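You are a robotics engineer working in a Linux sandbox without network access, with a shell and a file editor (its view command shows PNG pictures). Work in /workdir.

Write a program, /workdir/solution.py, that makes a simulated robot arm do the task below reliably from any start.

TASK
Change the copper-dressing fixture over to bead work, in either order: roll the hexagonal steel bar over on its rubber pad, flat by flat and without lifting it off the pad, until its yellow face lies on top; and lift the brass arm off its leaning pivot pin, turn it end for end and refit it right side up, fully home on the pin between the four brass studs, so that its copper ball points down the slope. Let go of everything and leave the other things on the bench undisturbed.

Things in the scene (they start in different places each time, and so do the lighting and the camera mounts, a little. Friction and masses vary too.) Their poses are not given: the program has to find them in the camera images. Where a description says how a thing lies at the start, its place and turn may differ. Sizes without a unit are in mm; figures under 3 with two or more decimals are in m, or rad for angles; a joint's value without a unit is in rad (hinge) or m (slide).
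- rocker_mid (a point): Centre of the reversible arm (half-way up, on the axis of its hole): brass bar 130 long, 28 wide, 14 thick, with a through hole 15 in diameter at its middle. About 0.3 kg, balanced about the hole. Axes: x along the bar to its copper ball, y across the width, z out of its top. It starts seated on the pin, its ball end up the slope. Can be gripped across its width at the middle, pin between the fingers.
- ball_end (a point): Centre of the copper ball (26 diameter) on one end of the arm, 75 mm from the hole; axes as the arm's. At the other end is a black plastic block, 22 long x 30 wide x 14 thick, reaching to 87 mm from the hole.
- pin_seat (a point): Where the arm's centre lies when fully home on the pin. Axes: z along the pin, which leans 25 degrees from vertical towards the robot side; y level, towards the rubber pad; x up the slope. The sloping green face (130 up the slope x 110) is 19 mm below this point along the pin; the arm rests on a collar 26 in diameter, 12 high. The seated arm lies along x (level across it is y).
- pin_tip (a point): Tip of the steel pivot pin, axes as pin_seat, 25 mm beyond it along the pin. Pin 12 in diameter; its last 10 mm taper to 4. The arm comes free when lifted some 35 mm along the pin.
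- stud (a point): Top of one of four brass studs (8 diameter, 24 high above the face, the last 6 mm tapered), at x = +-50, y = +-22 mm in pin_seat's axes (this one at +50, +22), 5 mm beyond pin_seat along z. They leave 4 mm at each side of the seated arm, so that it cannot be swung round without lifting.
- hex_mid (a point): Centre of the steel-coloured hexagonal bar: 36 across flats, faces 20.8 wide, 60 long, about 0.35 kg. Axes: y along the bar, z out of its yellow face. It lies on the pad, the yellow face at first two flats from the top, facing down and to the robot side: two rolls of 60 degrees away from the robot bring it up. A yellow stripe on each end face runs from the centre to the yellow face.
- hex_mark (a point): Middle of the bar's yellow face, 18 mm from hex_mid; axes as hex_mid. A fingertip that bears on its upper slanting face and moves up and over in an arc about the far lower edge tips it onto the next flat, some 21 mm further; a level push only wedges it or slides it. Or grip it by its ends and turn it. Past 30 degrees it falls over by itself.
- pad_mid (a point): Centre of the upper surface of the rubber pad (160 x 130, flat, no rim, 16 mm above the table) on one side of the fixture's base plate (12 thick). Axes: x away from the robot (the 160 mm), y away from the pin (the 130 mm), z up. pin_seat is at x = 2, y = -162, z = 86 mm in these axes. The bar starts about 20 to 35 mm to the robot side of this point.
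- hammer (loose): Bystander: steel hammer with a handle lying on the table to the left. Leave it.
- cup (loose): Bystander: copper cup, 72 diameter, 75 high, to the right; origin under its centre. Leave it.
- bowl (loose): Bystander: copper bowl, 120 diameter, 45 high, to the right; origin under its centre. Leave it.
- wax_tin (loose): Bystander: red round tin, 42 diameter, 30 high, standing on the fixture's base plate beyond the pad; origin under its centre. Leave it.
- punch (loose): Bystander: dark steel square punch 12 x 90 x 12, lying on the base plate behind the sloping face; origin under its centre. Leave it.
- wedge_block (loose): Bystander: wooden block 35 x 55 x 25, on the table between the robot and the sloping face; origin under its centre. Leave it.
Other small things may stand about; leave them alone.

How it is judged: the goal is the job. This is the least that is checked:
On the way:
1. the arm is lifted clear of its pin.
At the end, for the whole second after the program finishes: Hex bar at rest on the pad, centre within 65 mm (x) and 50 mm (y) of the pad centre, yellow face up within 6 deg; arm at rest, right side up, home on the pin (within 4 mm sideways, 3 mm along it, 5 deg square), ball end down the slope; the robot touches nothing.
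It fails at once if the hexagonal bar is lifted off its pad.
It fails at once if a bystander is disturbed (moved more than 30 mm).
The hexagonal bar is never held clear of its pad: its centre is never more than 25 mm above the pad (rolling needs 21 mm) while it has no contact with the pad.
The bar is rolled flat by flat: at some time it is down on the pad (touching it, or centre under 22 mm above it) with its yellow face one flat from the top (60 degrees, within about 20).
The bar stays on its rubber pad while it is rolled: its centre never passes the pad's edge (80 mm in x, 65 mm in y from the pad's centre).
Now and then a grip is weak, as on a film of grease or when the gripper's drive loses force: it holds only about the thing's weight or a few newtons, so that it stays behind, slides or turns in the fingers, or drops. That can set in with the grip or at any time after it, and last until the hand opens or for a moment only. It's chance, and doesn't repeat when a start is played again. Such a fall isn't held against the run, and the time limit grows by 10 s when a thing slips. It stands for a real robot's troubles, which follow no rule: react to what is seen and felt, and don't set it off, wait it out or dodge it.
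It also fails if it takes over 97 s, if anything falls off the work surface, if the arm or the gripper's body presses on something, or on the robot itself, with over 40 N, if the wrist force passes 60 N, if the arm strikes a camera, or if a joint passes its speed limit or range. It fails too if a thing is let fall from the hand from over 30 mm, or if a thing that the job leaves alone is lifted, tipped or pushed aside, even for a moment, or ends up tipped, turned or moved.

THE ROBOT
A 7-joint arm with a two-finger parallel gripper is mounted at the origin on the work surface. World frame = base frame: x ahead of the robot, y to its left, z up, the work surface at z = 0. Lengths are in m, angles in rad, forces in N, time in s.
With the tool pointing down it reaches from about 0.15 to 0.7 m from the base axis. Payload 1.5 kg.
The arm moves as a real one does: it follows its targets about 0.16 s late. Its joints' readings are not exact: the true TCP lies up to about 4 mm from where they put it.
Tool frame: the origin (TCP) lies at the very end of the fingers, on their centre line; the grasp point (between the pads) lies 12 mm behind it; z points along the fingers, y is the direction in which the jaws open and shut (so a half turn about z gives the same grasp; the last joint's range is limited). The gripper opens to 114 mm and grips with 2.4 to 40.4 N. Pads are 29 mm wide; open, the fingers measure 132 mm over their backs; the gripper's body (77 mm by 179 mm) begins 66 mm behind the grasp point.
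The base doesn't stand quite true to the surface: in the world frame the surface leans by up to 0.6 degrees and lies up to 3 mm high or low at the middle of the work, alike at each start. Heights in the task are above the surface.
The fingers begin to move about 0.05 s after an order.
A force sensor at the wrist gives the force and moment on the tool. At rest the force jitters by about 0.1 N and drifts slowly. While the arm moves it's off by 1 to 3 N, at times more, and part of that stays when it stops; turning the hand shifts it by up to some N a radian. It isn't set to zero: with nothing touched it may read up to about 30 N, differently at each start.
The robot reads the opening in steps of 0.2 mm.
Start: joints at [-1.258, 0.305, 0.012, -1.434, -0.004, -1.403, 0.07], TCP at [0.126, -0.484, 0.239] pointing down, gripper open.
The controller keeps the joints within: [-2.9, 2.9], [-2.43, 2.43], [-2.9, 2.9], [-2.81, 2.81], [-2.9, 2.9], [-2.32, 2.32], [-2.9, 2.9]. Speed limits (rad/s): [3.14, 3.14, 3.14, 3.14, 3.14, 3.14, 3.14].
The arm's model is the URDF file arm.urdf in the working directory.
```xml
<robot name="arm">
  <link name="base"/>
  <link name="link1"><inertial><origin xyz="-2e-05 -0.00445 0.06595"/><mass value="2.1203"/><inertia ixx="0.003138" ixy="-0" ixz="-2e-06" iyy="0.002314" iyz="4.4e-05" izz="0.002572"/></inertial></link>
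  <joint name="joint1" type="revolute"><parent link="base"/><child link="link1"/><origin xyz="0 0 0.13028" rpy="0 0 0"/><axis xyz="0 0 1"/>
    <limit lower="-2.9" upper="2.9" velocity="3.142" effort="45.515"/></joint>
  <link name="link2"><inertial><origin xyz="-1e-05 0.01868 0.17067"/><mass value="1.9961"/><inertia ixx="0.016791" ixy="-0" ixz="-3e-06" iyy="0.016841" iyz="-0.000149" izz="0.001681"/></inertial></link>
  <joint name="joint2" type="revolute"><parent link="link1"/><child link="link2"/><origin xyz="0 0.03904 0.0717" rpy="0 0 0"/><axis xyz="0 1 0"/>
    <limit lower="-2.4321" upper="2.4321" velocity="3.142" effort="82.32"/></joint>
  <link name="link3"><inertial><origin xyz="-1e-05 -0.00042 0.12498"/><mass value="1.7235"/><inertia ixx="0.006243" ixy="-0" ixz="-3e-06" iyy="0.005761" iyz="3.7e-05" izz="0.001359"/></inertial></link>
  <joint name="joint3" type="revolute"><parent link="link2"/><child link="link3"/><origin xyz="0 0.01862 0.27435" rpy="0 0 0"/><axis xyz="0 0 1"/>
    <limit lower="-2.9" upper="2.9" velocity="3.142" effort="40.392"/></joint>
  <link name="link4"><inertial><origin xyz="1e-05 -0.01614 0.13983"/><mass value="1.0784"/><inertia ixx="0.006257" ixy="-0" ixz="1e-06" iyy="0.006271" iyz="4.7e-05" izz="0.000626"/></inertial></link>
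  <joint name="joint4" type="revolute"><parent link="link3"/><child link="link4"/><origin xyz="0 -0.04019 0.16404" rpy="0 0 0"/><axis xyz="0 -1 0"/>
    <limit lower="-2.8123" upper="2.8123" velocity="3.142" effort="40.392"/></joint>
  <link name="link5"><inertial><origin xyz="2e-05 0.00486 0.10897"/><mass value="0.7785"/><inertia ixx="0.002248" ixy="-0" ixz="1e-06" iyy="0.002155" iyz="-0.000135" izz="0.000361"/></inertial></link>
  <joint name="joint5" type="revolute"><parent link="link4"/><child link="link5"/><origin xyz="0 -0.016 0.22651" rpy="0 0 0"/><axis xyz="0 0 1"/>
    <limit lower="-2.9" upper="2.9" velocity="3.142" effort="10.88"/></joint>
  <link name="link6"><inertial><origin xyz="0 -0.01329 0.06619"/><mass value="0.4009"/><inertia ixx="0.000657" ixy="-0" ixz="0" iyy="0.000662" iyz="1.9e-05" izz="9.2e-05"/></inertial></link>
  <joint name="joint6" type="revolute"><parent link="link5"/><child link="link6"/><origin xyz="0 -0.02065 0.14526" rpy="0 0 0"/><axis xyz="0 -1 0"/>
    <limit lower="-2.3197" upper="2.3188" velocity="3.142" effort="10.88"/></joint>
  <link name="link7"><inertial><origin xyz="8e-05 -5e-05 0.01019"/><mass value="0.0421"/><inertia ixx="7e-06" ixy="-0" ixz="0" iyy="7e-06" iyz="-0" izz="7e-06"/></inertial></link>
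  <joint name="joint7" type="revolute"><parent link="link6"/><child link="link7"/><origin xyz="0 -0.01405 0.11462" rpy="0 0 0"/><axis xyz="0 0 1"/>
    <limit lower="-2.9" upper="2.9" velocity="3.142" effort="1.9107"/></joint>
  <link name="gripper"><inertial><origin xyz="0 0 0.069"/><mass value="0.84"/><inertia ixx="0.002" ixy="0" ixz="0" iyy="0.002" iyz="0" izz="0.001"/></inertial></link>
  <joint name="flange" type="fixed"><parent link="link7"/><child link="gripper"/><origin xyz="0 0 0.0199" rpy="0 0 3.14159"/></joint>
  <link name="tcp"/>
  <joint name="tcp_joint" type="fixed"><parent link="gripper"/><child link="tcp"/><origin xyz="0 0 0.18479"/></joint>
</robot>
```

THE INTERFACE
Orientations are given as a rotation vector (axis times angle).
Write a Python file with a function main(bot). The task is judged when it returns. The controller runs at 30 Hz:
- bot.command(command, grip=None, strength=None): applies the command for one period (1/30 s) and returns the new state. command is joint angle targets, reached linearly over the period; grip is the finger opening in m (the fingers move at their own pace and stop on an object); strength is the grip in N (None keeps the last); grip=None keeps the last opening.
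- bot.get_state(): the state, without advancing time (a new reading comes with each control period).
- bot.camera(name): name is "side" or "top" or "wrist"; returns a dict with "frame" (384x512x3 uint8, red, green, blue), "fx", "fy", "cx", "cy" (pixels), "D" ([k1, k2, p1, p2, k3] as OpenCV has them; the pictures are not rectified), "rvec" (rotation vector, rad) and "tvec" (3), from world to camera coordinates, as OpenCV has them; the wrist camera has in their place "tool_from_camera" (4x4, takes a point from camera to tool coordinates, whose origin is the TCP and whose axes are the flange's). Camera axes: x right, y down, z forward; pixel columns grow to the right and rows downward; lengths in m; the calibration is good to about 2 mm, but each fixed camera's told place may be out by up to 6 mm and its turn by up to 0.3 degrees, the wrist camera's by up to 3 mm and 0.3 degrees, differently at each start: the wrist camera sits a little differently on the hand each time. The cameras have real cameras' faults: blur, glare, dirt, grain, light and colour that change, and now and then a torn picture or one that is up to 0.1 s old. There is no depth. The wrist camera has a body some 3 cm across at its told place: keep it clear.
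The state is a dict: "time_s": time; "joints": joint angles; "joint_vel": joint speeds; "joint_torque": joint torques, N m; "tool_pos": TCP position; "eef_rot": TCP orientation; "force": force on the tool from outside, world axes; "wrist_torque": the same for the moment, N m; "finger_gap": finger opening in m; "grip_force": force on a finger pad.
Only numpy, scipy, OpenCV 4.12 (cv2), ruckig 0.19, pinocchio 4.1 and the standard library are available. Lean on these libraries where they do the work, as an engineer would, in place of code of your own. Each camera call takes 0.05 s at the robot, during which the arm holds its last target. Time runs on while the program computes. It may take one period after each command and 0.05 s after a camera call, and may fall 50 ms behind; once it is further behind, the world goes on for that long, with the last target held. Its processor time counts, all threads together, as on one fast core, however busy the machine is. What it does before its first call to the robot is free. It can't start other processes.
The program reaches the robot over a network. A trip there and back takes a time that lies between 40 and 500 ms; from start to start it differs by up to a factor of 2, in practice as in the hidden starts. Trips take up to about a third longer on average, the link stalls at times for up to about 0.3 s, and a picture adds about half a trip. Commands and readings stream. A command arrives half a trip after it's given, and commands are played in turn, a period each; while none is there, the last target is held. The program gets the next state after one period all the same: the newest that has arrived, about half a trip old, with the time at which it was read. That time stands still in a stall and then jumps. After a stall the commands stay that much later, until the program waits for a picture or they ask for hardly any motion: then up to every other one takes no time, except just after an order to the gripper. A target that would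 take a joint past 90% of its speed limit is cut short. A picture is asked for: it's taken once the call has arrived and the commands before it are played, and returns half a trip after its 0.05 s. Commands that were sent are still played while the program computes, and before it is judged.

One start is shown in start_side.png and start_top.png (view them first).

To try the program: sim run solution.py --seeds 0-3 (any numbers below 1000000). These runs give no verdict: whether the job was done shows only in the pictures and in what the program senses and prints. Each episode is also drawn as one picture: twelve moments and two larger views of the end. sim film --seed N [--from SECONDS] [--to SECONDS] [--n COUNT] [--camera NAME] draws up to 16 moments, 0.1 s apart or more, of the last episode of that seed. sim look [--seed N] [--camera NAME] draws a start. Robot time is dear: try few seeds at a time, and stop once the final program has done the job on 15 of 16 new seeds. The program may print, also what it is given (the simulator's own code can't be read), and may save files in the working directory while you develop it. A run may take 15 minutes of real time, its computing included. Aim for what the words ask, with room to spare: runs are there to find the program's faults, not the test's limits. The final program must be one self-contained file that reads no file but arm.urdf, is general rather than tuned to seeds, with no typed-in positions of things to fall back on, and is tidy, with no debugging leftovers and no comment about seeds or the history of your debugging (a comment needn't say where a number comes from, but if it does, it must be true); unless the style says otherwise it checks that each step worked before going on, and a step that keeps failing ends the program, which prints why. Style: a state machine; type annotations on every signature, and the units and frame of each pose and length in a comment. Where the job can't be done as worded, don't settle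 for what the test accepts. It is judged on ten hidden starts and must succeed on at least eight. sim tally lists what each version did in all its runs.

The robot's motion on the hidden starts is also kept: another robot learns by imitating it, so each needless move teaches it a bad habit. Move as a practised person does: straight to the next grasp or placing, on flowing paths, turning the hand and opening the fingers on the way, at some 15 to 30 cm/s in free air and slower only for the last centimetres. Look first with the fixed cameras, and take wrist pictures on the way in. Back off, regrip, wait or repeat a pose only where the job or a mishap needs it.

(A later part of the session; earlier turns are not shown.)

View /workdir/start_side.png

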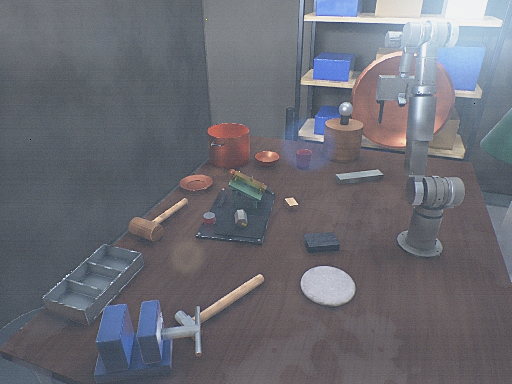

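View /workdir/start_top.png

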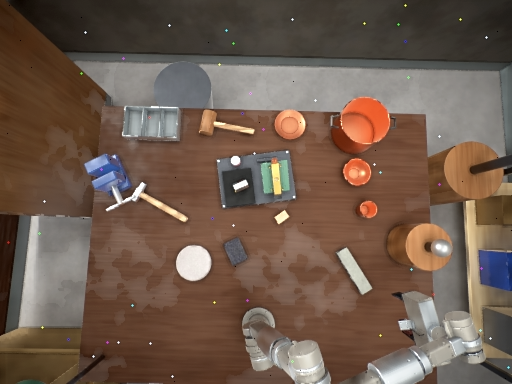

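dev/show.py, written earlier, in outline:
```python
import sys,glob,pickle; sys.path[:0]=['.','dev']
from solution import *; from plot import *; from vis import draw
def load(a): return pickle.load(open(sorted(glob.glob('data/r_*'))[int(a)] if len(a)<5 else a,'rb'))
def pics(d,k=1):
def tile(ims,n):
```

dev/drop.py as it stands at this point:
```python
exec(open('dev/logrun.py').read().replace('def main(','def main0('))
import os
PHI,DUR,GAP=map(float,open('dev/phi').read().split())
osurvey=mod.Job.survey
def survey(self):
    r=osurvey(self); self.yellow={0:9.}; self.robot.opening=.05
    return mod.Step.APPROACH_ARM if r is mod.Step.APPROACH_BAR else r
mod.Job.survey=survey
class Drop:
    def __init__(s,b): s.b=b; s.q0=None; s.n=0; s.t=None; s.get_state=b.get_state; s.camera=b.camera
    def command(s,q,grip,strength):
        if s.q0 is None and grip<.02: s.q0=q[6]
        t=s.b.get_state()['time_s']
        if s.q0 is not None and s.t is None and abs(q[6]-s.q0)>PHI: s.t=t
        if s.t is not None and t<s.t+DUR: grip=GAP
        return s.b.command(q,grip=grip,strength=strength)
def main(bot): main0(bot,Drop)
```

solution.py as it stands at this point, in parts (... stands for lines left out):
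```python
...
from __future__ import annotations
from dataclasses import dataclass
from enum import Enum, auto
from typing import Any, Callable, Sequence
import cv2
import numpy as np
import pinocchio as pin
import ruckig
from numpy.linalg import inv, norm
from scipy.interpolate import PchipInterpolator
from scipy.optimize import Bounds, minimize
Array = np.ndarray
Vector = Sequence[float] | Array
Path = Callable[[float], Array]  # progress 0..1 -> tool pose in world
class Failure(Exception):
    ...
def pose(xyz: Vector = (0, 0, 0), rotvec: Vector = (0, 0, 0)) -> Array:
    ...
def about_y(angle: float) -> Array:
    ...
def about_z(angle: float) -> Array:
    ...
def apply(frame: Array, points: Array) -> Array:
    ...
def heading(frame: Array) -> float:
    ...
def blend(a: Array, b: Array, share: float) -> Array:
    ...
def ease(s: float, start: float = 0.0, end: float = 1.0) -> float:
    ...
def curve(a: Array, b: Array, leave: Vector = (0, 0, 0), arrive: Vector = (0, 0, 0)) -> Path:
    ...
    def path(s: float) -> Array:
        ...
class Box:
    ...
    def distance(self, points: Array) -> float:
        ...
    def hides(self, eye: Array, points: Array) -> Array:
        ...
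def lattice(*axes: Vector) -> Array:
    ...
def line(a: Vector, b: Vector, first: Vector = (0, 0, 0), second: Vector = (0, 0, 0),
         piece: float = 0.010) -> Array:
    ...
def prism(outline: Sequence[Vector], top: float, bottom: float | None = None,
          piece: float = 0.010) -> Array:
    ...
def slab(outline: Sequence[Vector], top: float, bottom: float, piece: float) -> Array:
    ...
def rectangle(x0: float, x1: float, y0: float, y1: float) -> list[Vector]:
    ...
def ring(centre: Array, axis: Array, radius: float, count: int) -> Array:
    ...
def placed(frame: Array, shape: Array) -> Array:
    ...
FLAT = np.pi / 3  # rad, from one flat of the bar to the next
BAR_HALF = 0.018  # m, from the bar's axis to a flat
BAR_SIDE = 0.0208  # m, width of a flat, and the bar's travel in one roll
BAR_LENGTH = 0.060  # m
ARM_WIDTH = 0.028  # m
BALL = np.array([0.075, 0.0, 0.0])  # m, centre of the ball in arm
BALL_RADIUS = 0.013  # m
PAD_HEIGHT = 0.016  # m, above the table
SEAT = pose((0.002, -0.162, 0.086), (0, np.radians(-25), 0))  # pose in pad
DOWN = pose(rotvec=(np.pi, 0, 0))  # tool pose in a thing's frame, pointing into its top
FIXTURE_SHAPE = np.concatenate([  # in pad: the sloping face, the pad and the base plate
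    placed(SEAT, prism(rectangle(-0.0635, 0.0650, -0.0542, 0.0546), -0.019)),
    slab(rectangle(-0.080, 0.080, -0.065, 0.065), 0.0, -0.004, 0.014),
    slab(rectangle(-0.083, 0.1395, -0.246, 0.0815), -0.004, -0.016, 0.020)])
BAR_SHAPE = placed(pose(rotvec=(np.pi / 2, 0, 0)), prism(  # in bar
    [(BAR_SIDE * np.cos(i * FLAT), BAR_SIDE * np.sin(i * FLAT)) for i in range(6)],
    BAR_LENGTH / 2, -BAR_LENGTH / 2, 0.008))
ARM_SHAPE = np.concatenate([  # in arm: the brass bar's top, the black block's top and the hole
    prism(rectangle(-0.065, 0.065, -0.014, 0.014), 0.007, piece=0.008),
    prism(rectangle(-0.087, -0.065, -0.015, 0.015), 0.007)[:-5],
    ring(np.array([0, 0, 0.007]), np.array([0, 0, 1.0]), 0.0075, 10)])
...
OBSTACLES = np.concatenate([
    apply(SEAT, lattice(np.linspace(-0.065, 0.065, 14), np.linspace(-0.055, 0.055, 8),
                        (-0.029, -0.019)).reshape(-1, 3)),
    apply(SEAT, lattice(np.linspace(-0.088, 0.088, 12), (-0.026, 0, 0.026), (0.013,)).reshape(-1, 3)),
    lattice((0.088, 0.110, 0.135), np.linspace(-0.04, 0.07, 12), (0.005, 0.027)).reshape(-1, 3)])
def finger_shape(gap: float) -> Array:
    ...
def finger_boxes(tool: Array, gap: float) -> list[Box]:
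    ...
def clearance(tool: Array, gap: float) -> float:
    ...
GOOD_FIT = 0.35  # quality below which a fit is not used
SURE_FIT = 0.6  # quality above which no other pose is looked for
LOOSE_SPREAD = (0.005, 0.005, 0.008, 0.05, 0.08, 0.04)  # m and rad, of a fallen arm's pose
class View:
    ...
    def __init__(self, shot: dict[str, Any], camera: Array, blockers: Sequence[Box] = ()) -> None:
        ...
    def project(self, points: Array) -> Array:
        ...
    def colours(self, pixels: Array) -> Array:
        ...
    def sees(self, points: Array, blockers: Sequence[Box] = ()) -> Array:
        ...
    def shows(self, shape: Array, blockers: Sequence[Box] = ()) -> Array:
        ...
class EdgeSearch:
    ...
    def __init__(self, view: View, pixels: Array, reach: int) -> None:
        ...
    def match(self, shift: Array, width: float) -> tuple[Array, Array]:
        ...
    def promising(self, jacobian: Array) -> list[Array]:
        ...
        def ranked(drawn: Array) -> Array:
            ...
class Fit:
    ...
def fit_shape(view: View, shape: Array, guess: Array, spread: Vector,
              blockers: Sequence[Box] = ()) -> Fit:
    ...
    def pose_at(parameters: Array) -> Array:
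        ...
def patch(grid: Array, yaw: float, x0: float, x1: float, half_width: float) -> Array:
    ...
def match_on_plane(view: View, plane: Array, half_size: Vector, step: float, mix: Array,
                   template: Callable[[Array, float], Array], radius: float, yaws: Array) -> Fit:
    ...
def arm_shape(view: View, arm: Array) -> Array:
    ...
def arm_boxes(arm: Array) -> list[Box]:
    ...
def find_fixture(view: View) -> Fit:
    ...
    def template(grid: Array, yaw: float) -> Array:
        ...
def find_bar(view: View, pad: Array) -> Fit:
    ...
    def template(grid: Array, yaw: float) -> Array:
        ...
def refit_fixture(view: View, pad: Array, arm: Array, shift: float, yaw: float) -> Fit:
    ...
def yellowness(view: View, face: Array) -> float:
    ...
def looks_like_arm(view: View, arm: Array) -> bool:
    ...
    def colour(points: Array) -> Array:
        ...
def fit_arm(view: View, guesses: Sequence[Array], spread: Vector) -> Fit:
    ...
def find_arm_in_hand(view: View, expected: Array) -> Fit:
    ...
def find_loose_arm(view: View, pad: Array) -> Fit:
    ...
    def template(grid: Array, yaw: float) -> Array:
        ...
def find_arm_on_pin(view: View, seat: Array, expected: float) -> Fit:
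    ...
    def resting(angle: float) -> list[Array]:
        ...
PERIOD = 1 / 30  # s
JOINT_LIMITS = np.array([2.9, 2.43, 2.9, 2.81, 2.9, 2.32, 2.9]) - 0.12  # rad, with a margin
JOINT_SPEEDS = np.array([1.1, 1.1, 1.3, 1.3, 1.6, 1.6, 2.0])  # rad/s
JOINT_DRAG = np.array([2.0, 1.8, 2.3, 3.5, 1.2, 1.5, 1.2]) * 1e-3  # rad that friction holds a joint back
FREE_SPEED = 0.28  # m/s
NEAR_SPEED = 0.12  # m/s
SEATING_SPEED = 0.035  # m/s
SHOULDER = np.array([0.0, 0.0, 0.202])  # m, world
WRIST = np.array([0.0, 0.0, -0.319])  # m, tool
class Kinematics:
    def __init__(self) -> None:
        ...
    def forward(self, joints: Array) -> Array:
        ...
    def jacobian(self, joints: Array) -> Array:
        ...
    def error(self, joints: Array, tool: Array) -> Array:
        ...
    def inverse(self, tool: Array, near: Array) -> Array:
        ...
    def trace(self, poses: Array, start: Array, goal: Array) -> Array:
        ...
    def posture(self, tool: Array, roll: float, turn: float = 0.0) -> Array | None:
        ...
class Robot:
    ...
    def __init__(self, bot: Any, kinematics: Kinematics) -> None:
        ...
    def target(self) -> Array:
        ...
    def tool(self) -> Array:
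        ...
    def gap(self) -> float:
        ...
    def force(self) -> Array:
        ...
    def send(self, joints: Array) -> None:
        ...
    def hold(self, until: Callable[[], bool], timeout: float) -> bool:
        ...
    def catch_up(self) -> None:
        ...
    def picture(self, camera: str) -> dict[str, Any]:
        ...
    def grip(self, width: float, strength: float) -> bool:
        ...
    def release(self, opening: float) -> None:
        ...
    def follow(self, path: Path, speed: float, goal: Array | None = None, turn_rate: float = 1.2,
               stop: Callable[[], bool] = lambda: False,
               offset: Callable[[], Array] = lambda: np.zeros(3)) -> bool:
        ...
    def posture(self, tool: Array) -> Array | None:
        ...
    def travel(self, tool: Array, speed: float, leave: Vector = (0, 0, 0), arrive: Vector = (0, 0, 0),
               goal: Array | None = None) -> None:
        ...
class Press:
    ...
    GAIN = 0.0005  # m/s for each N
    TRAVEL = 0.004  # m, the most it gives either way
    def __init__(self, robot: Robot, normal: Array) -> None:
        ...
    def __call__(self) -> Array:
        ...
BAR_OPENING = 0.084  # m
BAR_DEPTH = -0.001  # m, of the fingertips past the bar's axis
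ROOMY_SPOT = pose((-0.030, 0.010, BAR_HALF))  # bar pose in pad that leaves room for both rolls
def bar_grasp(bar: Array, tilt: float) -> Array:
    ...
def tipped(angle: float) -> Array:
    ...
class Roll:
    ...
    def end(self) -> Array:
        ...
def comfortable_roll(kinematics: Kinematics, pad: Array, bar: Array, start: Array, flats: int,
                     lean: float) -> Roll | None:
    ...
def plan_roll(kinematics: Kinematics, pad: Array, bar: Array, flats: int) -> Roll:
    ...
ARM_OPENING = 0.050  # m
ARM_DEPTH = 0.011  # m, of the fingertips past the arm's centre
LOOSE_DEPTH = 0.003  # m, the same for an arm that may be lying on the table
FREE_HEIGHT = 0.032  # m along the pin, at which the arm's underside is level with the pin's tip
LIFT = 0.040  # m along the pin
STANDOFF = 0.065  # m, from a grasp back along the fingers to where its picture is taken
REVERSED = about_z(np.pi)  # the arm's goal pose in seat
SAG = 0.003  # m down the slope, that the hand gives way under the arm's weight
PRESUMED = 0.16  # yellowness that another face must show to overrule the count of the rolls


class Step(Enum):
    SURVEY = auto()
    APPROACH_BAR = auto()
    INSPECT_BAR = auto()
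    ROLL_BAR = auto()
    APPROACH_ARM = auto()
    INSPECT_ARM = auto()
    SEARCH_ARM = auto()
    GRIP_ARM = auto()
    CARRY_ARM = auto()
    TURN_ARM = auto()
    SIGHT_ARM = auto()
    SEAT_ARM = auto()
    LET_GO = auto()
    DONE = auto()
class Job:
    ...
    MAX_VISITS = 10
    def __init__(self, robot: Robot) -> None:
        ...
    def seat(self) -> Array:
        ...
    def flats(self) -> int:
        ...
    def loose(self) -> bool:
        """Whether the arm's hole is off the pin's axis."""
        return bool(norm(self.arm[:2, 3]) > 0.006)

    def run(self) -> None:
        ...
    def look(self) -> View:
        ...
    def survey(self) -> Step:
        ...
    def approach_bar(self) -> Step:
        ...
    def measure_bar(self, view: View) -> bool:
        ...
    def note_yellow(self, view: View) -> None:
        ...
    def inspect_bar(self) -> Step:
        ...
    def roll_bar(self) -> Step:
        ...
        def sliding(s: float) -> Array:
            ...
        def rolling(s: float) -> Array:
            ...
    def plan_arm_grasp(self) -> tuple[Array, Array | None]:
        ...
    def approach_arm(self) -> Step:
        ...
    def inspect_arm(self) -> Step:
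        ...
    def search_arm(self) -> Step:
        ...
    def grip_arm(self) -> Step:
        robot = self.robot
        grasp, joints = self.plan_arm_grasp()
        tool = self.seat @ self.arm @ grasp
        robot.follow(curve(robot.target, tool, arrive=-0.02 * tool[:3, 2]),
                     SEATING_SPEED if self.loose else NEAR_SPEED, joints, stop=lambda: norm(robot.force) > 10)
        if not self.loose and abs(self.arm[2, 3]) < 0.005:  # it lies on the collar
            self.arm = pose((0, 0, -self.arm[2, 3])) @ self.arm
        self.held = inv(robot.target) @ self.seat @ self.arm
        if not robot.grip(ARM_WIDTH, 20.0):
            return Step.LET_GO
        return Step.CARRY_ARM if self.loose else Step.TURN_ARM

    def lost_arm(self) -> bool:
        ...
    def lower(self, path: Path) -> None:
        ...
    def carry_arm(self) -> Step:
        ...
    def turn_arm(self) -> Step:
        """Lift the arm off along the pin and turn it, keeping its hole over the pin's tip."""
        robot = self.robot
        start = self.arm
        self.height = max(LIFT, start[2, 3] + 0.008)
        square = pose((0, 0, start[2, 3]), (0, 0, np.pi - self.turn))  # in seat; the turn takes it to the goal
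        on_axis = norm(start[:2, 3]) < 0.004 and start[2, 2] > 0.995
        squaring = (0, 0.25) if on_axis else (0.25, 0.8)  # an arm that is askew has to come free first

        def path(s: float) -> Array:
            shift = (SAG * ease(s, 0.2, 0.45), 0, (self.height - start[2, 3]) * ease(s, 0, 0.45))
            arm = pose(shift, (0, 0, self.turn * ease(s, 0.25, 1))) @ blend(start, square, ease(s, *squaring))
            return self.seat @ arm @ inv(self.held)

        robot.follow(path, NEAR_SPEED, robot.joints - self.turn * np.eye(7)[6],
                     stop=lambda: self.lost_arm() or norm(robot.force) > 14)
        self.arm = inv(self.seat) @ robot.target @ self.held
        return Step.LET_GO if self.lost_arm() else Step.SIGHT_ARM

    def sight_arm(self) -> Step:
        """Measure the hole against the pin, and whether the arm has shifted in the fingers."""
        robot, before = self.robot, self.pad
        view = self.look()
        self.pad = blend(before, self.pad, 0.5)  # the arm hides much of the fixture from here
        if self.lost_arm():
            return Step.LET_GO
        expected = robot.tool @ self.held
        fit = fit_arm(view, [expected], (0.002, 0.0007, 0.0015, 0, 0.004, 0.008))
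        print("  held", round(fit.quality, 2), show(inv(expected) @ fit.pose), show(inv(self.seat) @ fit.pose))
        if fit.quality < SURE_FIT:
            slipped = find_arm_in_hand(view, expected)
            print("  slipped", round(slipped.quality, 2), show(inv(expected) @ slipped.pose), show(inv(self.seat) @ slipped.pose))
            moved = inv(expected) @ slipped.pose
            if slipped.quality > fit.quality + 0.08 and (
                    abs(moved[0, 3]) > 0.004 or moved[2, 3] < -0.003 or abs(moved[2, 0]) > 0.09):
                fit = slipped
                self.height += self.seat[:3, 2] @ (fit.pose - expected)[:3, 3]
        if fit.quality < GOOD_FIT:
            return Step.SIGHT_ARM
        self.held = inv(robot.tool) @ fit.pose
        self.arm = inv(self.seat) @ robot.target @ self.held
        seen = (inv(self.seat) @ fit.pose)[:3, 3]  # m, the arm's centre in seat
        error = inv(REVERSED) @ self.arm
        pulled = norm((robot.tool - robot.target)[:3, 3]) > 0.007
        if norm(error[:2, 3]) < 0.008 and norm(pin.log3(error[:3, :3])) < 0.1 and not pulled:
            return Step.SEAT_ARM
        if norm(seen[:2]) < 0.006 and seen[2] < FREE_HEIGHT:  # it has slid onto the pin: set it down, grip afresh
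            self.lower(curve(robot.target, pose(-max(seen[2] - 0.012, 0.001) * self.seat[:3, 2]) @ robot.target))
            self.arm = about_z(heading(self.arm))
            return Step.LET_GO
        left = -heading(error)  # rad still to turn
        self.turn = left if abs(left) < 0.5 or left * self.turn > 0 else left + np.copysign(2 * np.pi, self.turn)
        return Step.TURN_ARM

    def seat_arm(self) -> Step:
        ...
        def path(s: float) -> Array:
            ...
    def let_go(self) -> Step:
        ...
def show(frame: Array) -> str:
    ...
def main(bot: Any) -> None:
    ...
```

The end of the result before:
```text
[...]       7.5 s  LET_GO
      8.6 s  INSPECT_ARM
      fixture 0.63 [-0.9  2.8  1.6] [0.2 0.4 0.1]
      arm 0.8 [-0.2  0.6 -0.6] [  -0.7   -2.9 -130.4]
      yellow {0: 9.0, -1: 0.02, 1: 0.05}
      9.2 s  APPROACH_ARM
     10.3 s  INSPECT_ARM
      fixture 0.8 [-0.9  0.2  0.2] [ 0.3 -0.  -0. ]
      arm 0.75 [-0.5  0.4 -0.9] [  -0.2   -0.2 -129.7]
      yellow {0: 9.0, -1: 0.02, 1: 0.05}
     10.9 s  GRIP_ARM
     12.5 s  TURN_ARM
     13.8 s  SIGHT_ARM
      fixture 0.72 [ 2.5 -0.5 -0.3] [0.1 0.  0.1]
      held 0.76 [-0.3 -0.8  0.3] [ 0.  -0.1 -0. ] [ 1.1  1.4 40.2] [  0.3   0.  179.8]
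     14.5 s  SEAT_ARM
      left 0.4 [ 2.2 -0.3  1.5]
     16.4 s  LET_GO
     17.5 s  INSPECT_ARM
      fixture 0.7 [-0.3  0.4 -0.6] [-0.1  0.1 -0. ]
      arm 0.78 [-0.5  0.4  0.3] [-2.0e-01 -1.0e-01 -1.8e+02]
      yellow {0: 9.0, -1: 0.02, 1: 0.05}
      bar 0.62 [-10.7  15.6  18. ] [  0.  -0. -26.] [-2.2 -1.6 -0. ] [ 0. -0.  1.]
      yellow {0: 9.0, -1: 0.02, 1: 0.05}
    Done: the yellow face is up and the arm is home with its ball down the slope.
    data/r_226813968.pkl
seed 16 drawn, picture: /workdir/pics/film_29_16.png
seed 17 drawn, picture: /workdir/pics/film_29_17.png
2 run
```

```bash
cd /workdir && python - <<'E'
s=open('solution.py').read()
def rep(a,b,n=1):
    global s
    assert s.count(a)==n,(a,s.count(a)); s=s.replace(a,b)
rep("SAG = 0.003  # m down the slope, that the hand gives way under the arm's weight\n","PLUMB = 0.005  # m up the slope, to keep the lifted arm's hole above the pin's tip as the hand sags\n")
rep("SAG * ease","PLUMB * ease")
rep('''  # it lies on the collar
            self.arm = pose(''','''  # it lies on the collar, and so marks the seat
            self.pad = pose(self.arm[2, 3] * self.seat[:3, 2]) @ self.pad
            self.arm = pose(''')
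rep('''        return Step.LET_GO if self.lost_arm() else Step.SIGHT_ARM
''','''        return Step.LET_GO if self.lost_arm() else Step.SIGHT_ARM
''')
rep("norm(error[:2, 3]) < 0.008 and","norm(error[:2, 3]) < 0.010 and")
rep("return bool(norm(self.arm[:2, 3]) > 0.006)","return bool(norm(self.arm[:2, 3]) > 0.008)")
open('solution.py','w').write(s)
E
echo "3.12 0.4 .04" > dev/phi; timeout 1500 sim run dev/drop.py --seeds 7-8 | cut -c1-160 | grep -v -E "yellow \{|fixture|  top"
echo "0.5 0.3 .0292" > dev/phi; timeout 1500 sim run dev/drop.py --seeds 9-9 | cut -c1-160 | grep -v -E "yellow \{|fixture|  top"
```

```text
seed 7: ran (12.12 s, 0.08 s of it while the program computed)
  peaks (forces smoothed over 0.04 s; joint_speed as a share of its limit): {'wrist_N': 4.77, 'joint_speed': 0.64}
  printed:
      0.0 s  SURVEY
      0.6 s  APPROACH_ARM
      3.9 s  INSPECT_ARM
      arm 0.85 [-1.2  0.3  0.9] [ 0.  -0.   0.1]
      4.6 s  GRIP_ARM
      6.2 s  TURN_ARM
      8.6 s  SIGHT_ARM
      9.2 s  LET_GO
     10.2 s  INSPECT_ARM
      arm 0.77 [-0.6  0.3  0.2] [-2.000e-01 -1.000e-01 -1.779e+02]
      bar 0.56 [ -1.5 -14.7  17.7] [  0.   0. -23.] [-0.3 -3.1 -0.3] [-0.  0.  1.]
    Done: the yellow face is up and the arm is home with its ball down the slope.
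    data/r_226862348.pkl
seed 8: ran (11.1 s, 0.13 s of it while the program computed)
  peaks (forces smoothed over 0.04 s; joint_speed as a share of its limit): {'wrist_N': 4.66, 'joint_speed': 0.64}
  printed:
      0.0 s  SURVEY
      0.5 s  APPROACH_ARM
      3.5 s  INSPECT_ARM
      arm 0.88 [-1.9  0.2  0.5] [ 0.  -0.1 -0.1]
      4.1 s  GRIP_ARM
      5.6 s  TURN_ARM
      8.0 s  SIGHT_ARM
      8.4 s  LET_GO
      9.3 s  INSPECT_ARM
      arm 0.76 [-4.  -0.1  0.9] [-2.000e-01 -1.000e-01 -1.793e+02]
      bar 0.72 [-6.9 -3.2 17.9] [ 0.  -0.   0.8] [-0.9 -3.2 -0.1] [ 0.  -0.   0.8]
    Done: the yellow face is up and the arm is home with its ball down the slope.
    data/r_226858613.pkl
seed 7 drawn, picture: /workdir/pics/film_31_7.png
seed 8 drawn, picture: /workdir/pics/film_31_8.png
2 run
seed 9: ran (19.42 s, 0.28 s of it while the program computed)
  peaks (forces smoothed over 0.04 s; joint_speed as a share of its limit): {'wrist_N': 10.28, 'joint_speed': 0.71}
  printed:
      0.0 s  SURVEY
      0.6 s  APPROACH_ARM
      3.4 s  INSPECT_ARM
      arm 0.79 [-2.2  0.2 -0.4] [ 0.  -0.2  0.1]
      3.9 s  GRIP_ARM
      5.5 s  TURN_ARM
      7.0 s  LET_GO
      8.0 s  INSPECT_ARM
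      arm 0.81 [-1.9  0.4 13.6] [  2.2  -1.5 -37.3]
      8.4 s  APPROACH_ARM
      9.8 s  INSPECT_ARM
      arm 0.81 [-1.8 -0.6 12.3] [  0.1  -0.1 -37.1]
     10.4 s  GRIP_ARM
     11.9 s  TURN_ARM
     13.9 s  SIGHT_ARM
      held 0.75 [ 0.9 -0.7 -0.3] [ 0.  -0.1 -0. ] [ 2.3 -0.5 39.4] [  0.8   0.3 179.6]
     14.5 s  SEAT_ARM
      left 1.9 [-7.2  1.5 11.3]
     16.4 s  LET_GO
     17.5 s  INSPECT_ARM
      arm 0.8 [-1.6 -0.6  0.6] [1.000e-01 1.000e-01 1.793e+02]
      bar 0.74 [34.1 -9.3 17.9] [ -0.   -0.  -19.3] [-5.9 -1.2 -0.1] [ 0.  -0.  -1.3]
    Done: the yellow face is up and the arm is home with its ball down the slope.
    data/r_226903226.pkl
seed 9 drawn, picture: /workdir/pics/film_32_9.png
1 run
```

```bash
cd /workdir && cat > dev/loose.py <<'E'
exec(open('dev/drop.py').read().replace('def main(bot): main0(bot,Drop)',''))
ot=mod.Job.turn_arm
def turn(self):
    r=ot(self); mod.PLUMB=.005; return r
mod.PLUMB=-0.012; mod.Job.turn_arm=turn
def main(bot): main0(bot,Drop)
E
echo "1.5 0.4 .04" > dev/phi; timeout 1500 sim run dev/loose.py --seeds 18-19 | cut -c1-160 | grep -v -E "yellow \{|fixture|  top"
```

```text
seed 18: ran (9.61 s, 0.09 s of it while the program computed)
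  peaks (forces smoothed over 0.04 s; joint_speed as a share of its limit): {'wrist_N': 5.14, 'joint_speed': 0.64}
  printed:
      0.0 s  SURVEY
      0.6 s  APPROACH_ARM
      3.3 s  INSPECT_ARM
      arm 0.85 [-2.   0.1  0.1] [ 0.  -0.1 -0.1]
      4.1 s  GRIP_ARM
      5.6 s  TURN_ARM
      7.8 s  LET_GO
    Stopped: a move would take a joint out of its range.
    data/r_226933623.pkl
seed 19: ran (47.08 s, 1.39 s of it while the program computed)
  peaks (forces smoothed over 0.04 s; joint_speed as a share of its limit): {'wrist_N': 49.52, 'joint_speed': 0.7}
  printed:
      0.0 s  SURVEY
      0.6 s  APPROACH_ARM
      3.8 s  INSPECT_ARM
      arm 0.86 [-2.3  0.   0. ] [ 0.  -0.2  0.1]
      4.5 s  GRIP_ARM
      6.1 s  TURN_ARM
      8.3 s  LET_GO
      9.5 s  INSPECT_ARM
      arm 0.0 [-449.7 -165.7   96. ] [ 2.9 24.6 10. ]
      arm 0.0 [-449.7 -165.7   95.5] [ 2.9 24.6 10.1]
     10.3 s  SEARCH_ARM
      loose 0.6 [ -31.6 -178.9   46.1] [ 3.  -7.5 82.4]
     12.9 s  APPROACH_ARM
     14.8 s  INSPECT_ARM
      arm 0.58 [-49.1 -22.7 -23.6] [17.  16.  81.5]
      arm 0.58 [-48.8 -23.  -22.8] [16.5 15.1 81.3]
     15.7 s  SEARCH_ARM
      loose 0.64 [ -29.5 -173.9   59.3] [-6.7 -2.5 83.5]
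     17.8 s  APPROACH_ARM
     19.6 s  INSPECT_ARM
      arm 0.55 [-47.6 -10.5 -28.7] [11.4 10.2 81.8]
      arm 0.56 [-47.9 -10.4 -29.1] [11.9 10.  81.6]
     20.4 s  SEARCH_ARM
      loose 0.66 [ -31.4 -168.3   43.4] [ 7.2 -5.  82.4]
     22.5 s  APPROACH_ARM
     24.4 s  INSPECT_ARM
      arm 0.0 [-452.  -165.5   96.5] [ 2.4 24.4 10. ]
      arm 0.65 [-45.   -8.1 -16.2] [24.7 16.6 79.2]
     25.2 s  GRIP_ARM
     26.8 s  LET_GO
     27.6 s  INSPECT_ARM
      arm 0.64 [-43.2  -9.  -12.9] [22.5 17.6 80.1]
     28.1 s  GRIP_ARM
     30.4 s  LET_GO
     31.2 s  INSPECT_ARM
      arm 0.66 [-43.6  -9.4 -13.7] [20.6 18.1 80.7]
     31.8 s  GRIP_ARM
     34.0 s  LET_GO
     34.8 s  INSPECT_ARM
      arm 0.65 [-46.3  -9.  -18.6] [23.3 15.8 79.6]
     35.3 s  GRIP_ARM
     37.5 s  LET_GO
     38.4 s  INSPECT_ARM
      arm 0.66 [-45.3  -8.3 -16.7] [23.6 16.2 79.5]
     38.9 s  GRIP_ARM
     41.2 s  LET_GO
     42.0 s  INSPECT_ARM
      arm 0.65 [-45.2  -8.3 -16.5] [24.1 16.1 79.3]
     42.5 s  GRIP_ARM
     44.8 s  LET_GO
    Stopped: INSPECT_ARM was tried 10 times without getting on.
    data/r_226991835.pkl
seed 18 drawn, picture: /workdir/pics/film_34_18.png
seed 19 drawn, picture: /workdir/pics/film_34_19.png
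2 run
```

```bash
cd /workdir && timeout 100 python - <<'E'
import sys; sys.path.insert(0,'dev')
from show import *
d=load('data/r_226991835.pkl'); P=pics(d); a=cv2.imread('pics/film_34_18.png'); print(a.shape)
cv2.imwrite('pics/z.png',tile([P[i] for i in (3,5,6,8,9,14)],3))
E
```

View /workdir/pics/z.png

View /workdir/pics/film_34_18.png

```text
(1125, 1200, 3)
```

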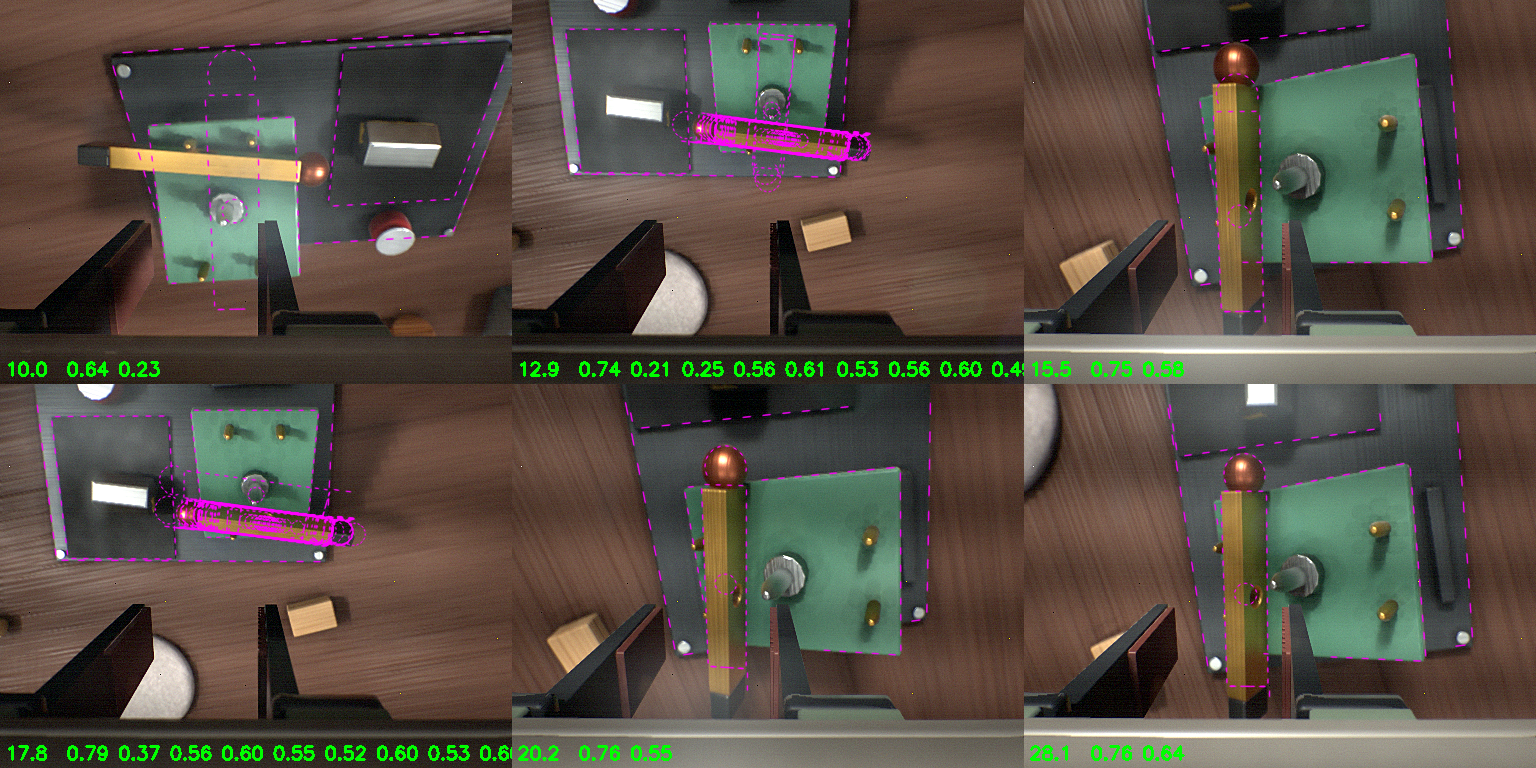

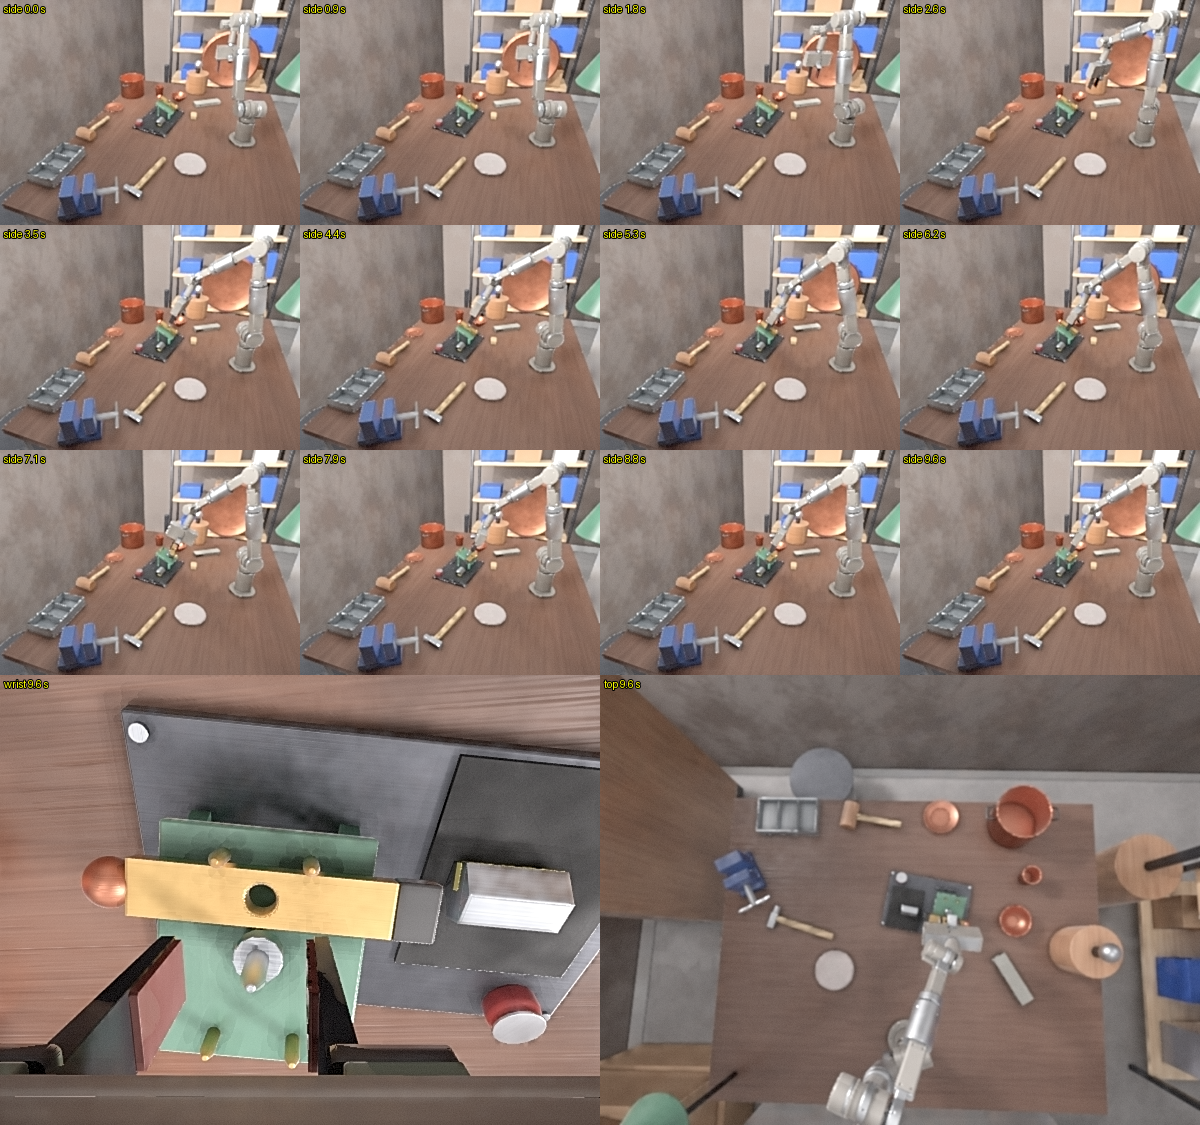

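```bash
cd /workdir && timeout 100 python - <<'E'
import sys; sys.path.insert(0,'dev')
from show import *
np.set_printoptions(suppress=True,precision=2,linewidth=160)
d=load('data/r_226933623.pkl'); L=d['log']
for q,g,s in L[-120::20]+L[-1:]: print(q,K.forward(q)[:3,3])
q=L[-1][0]; T=K.forward(q)
for h in (.014,.03,.05,.065):
    print(h,K.inverse(T@pose((0,0,-h)),q),K.posture(T@pose((0,0,-h)),q[6]))
E
```

```text
[ 0.39  0.18 -0.68 -1.99  0.27 -0.59 -0.28] [ 0.45 -0.13  0.15]
[ 0.22  0.3  -0.55 -2.01  0.43 -0.47 -0.45] [ 0.47 -0.15  0.1 ]
[ 0.2   0.31 -0.54 -2.01  0.45 -0.46 -0.48] [ 0.47 -0.15  0.09]
[ 0.27  0.24 -0.6  -2.02  0.35 -0.52 -0.34] [ 0.45 -0.14  0.12]
[ 0.31  0.22 -0.63 -2.03  0.32 -0.52  0.97] [ 0.45 -0.14  0.12]
[ 0.32  0.22 -0.64 -2.03  0.33 -0.52  2.3 ] [ 0.45 -0.14  0.12]
[ 0.32  0.22 -0.64 -2.03  0.34 -0.52  2.68] [ 0.45 -0.14  0.12]
0.014 [ 0.37  0.19 -0.68 -2.02  0.29 -0.55  2.73] [ 0.27  0.16 -0.57 -2.04  0.22 -0.55  2.78]
0.03 [ 0.42  0.15 -0.72 -2.02  0.23 -0.59  2.78] [ 0.43  0.15 -0.72 -2.02  0.23 -0.59  2.78]
0.05 [ 0.5   0.1  -0.76 -2.01  0.15 -0.63  2.86] [ 0.65  0.16 -0.94 -1.99  0.26 -0.64  2.78]
0.065 [ 0.56  0.06 -0.8  -2.    0.09 -0.67  2.93] [-0.99 -0.17  0.68 -2.16  0.23 -0.69  2.78]
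```

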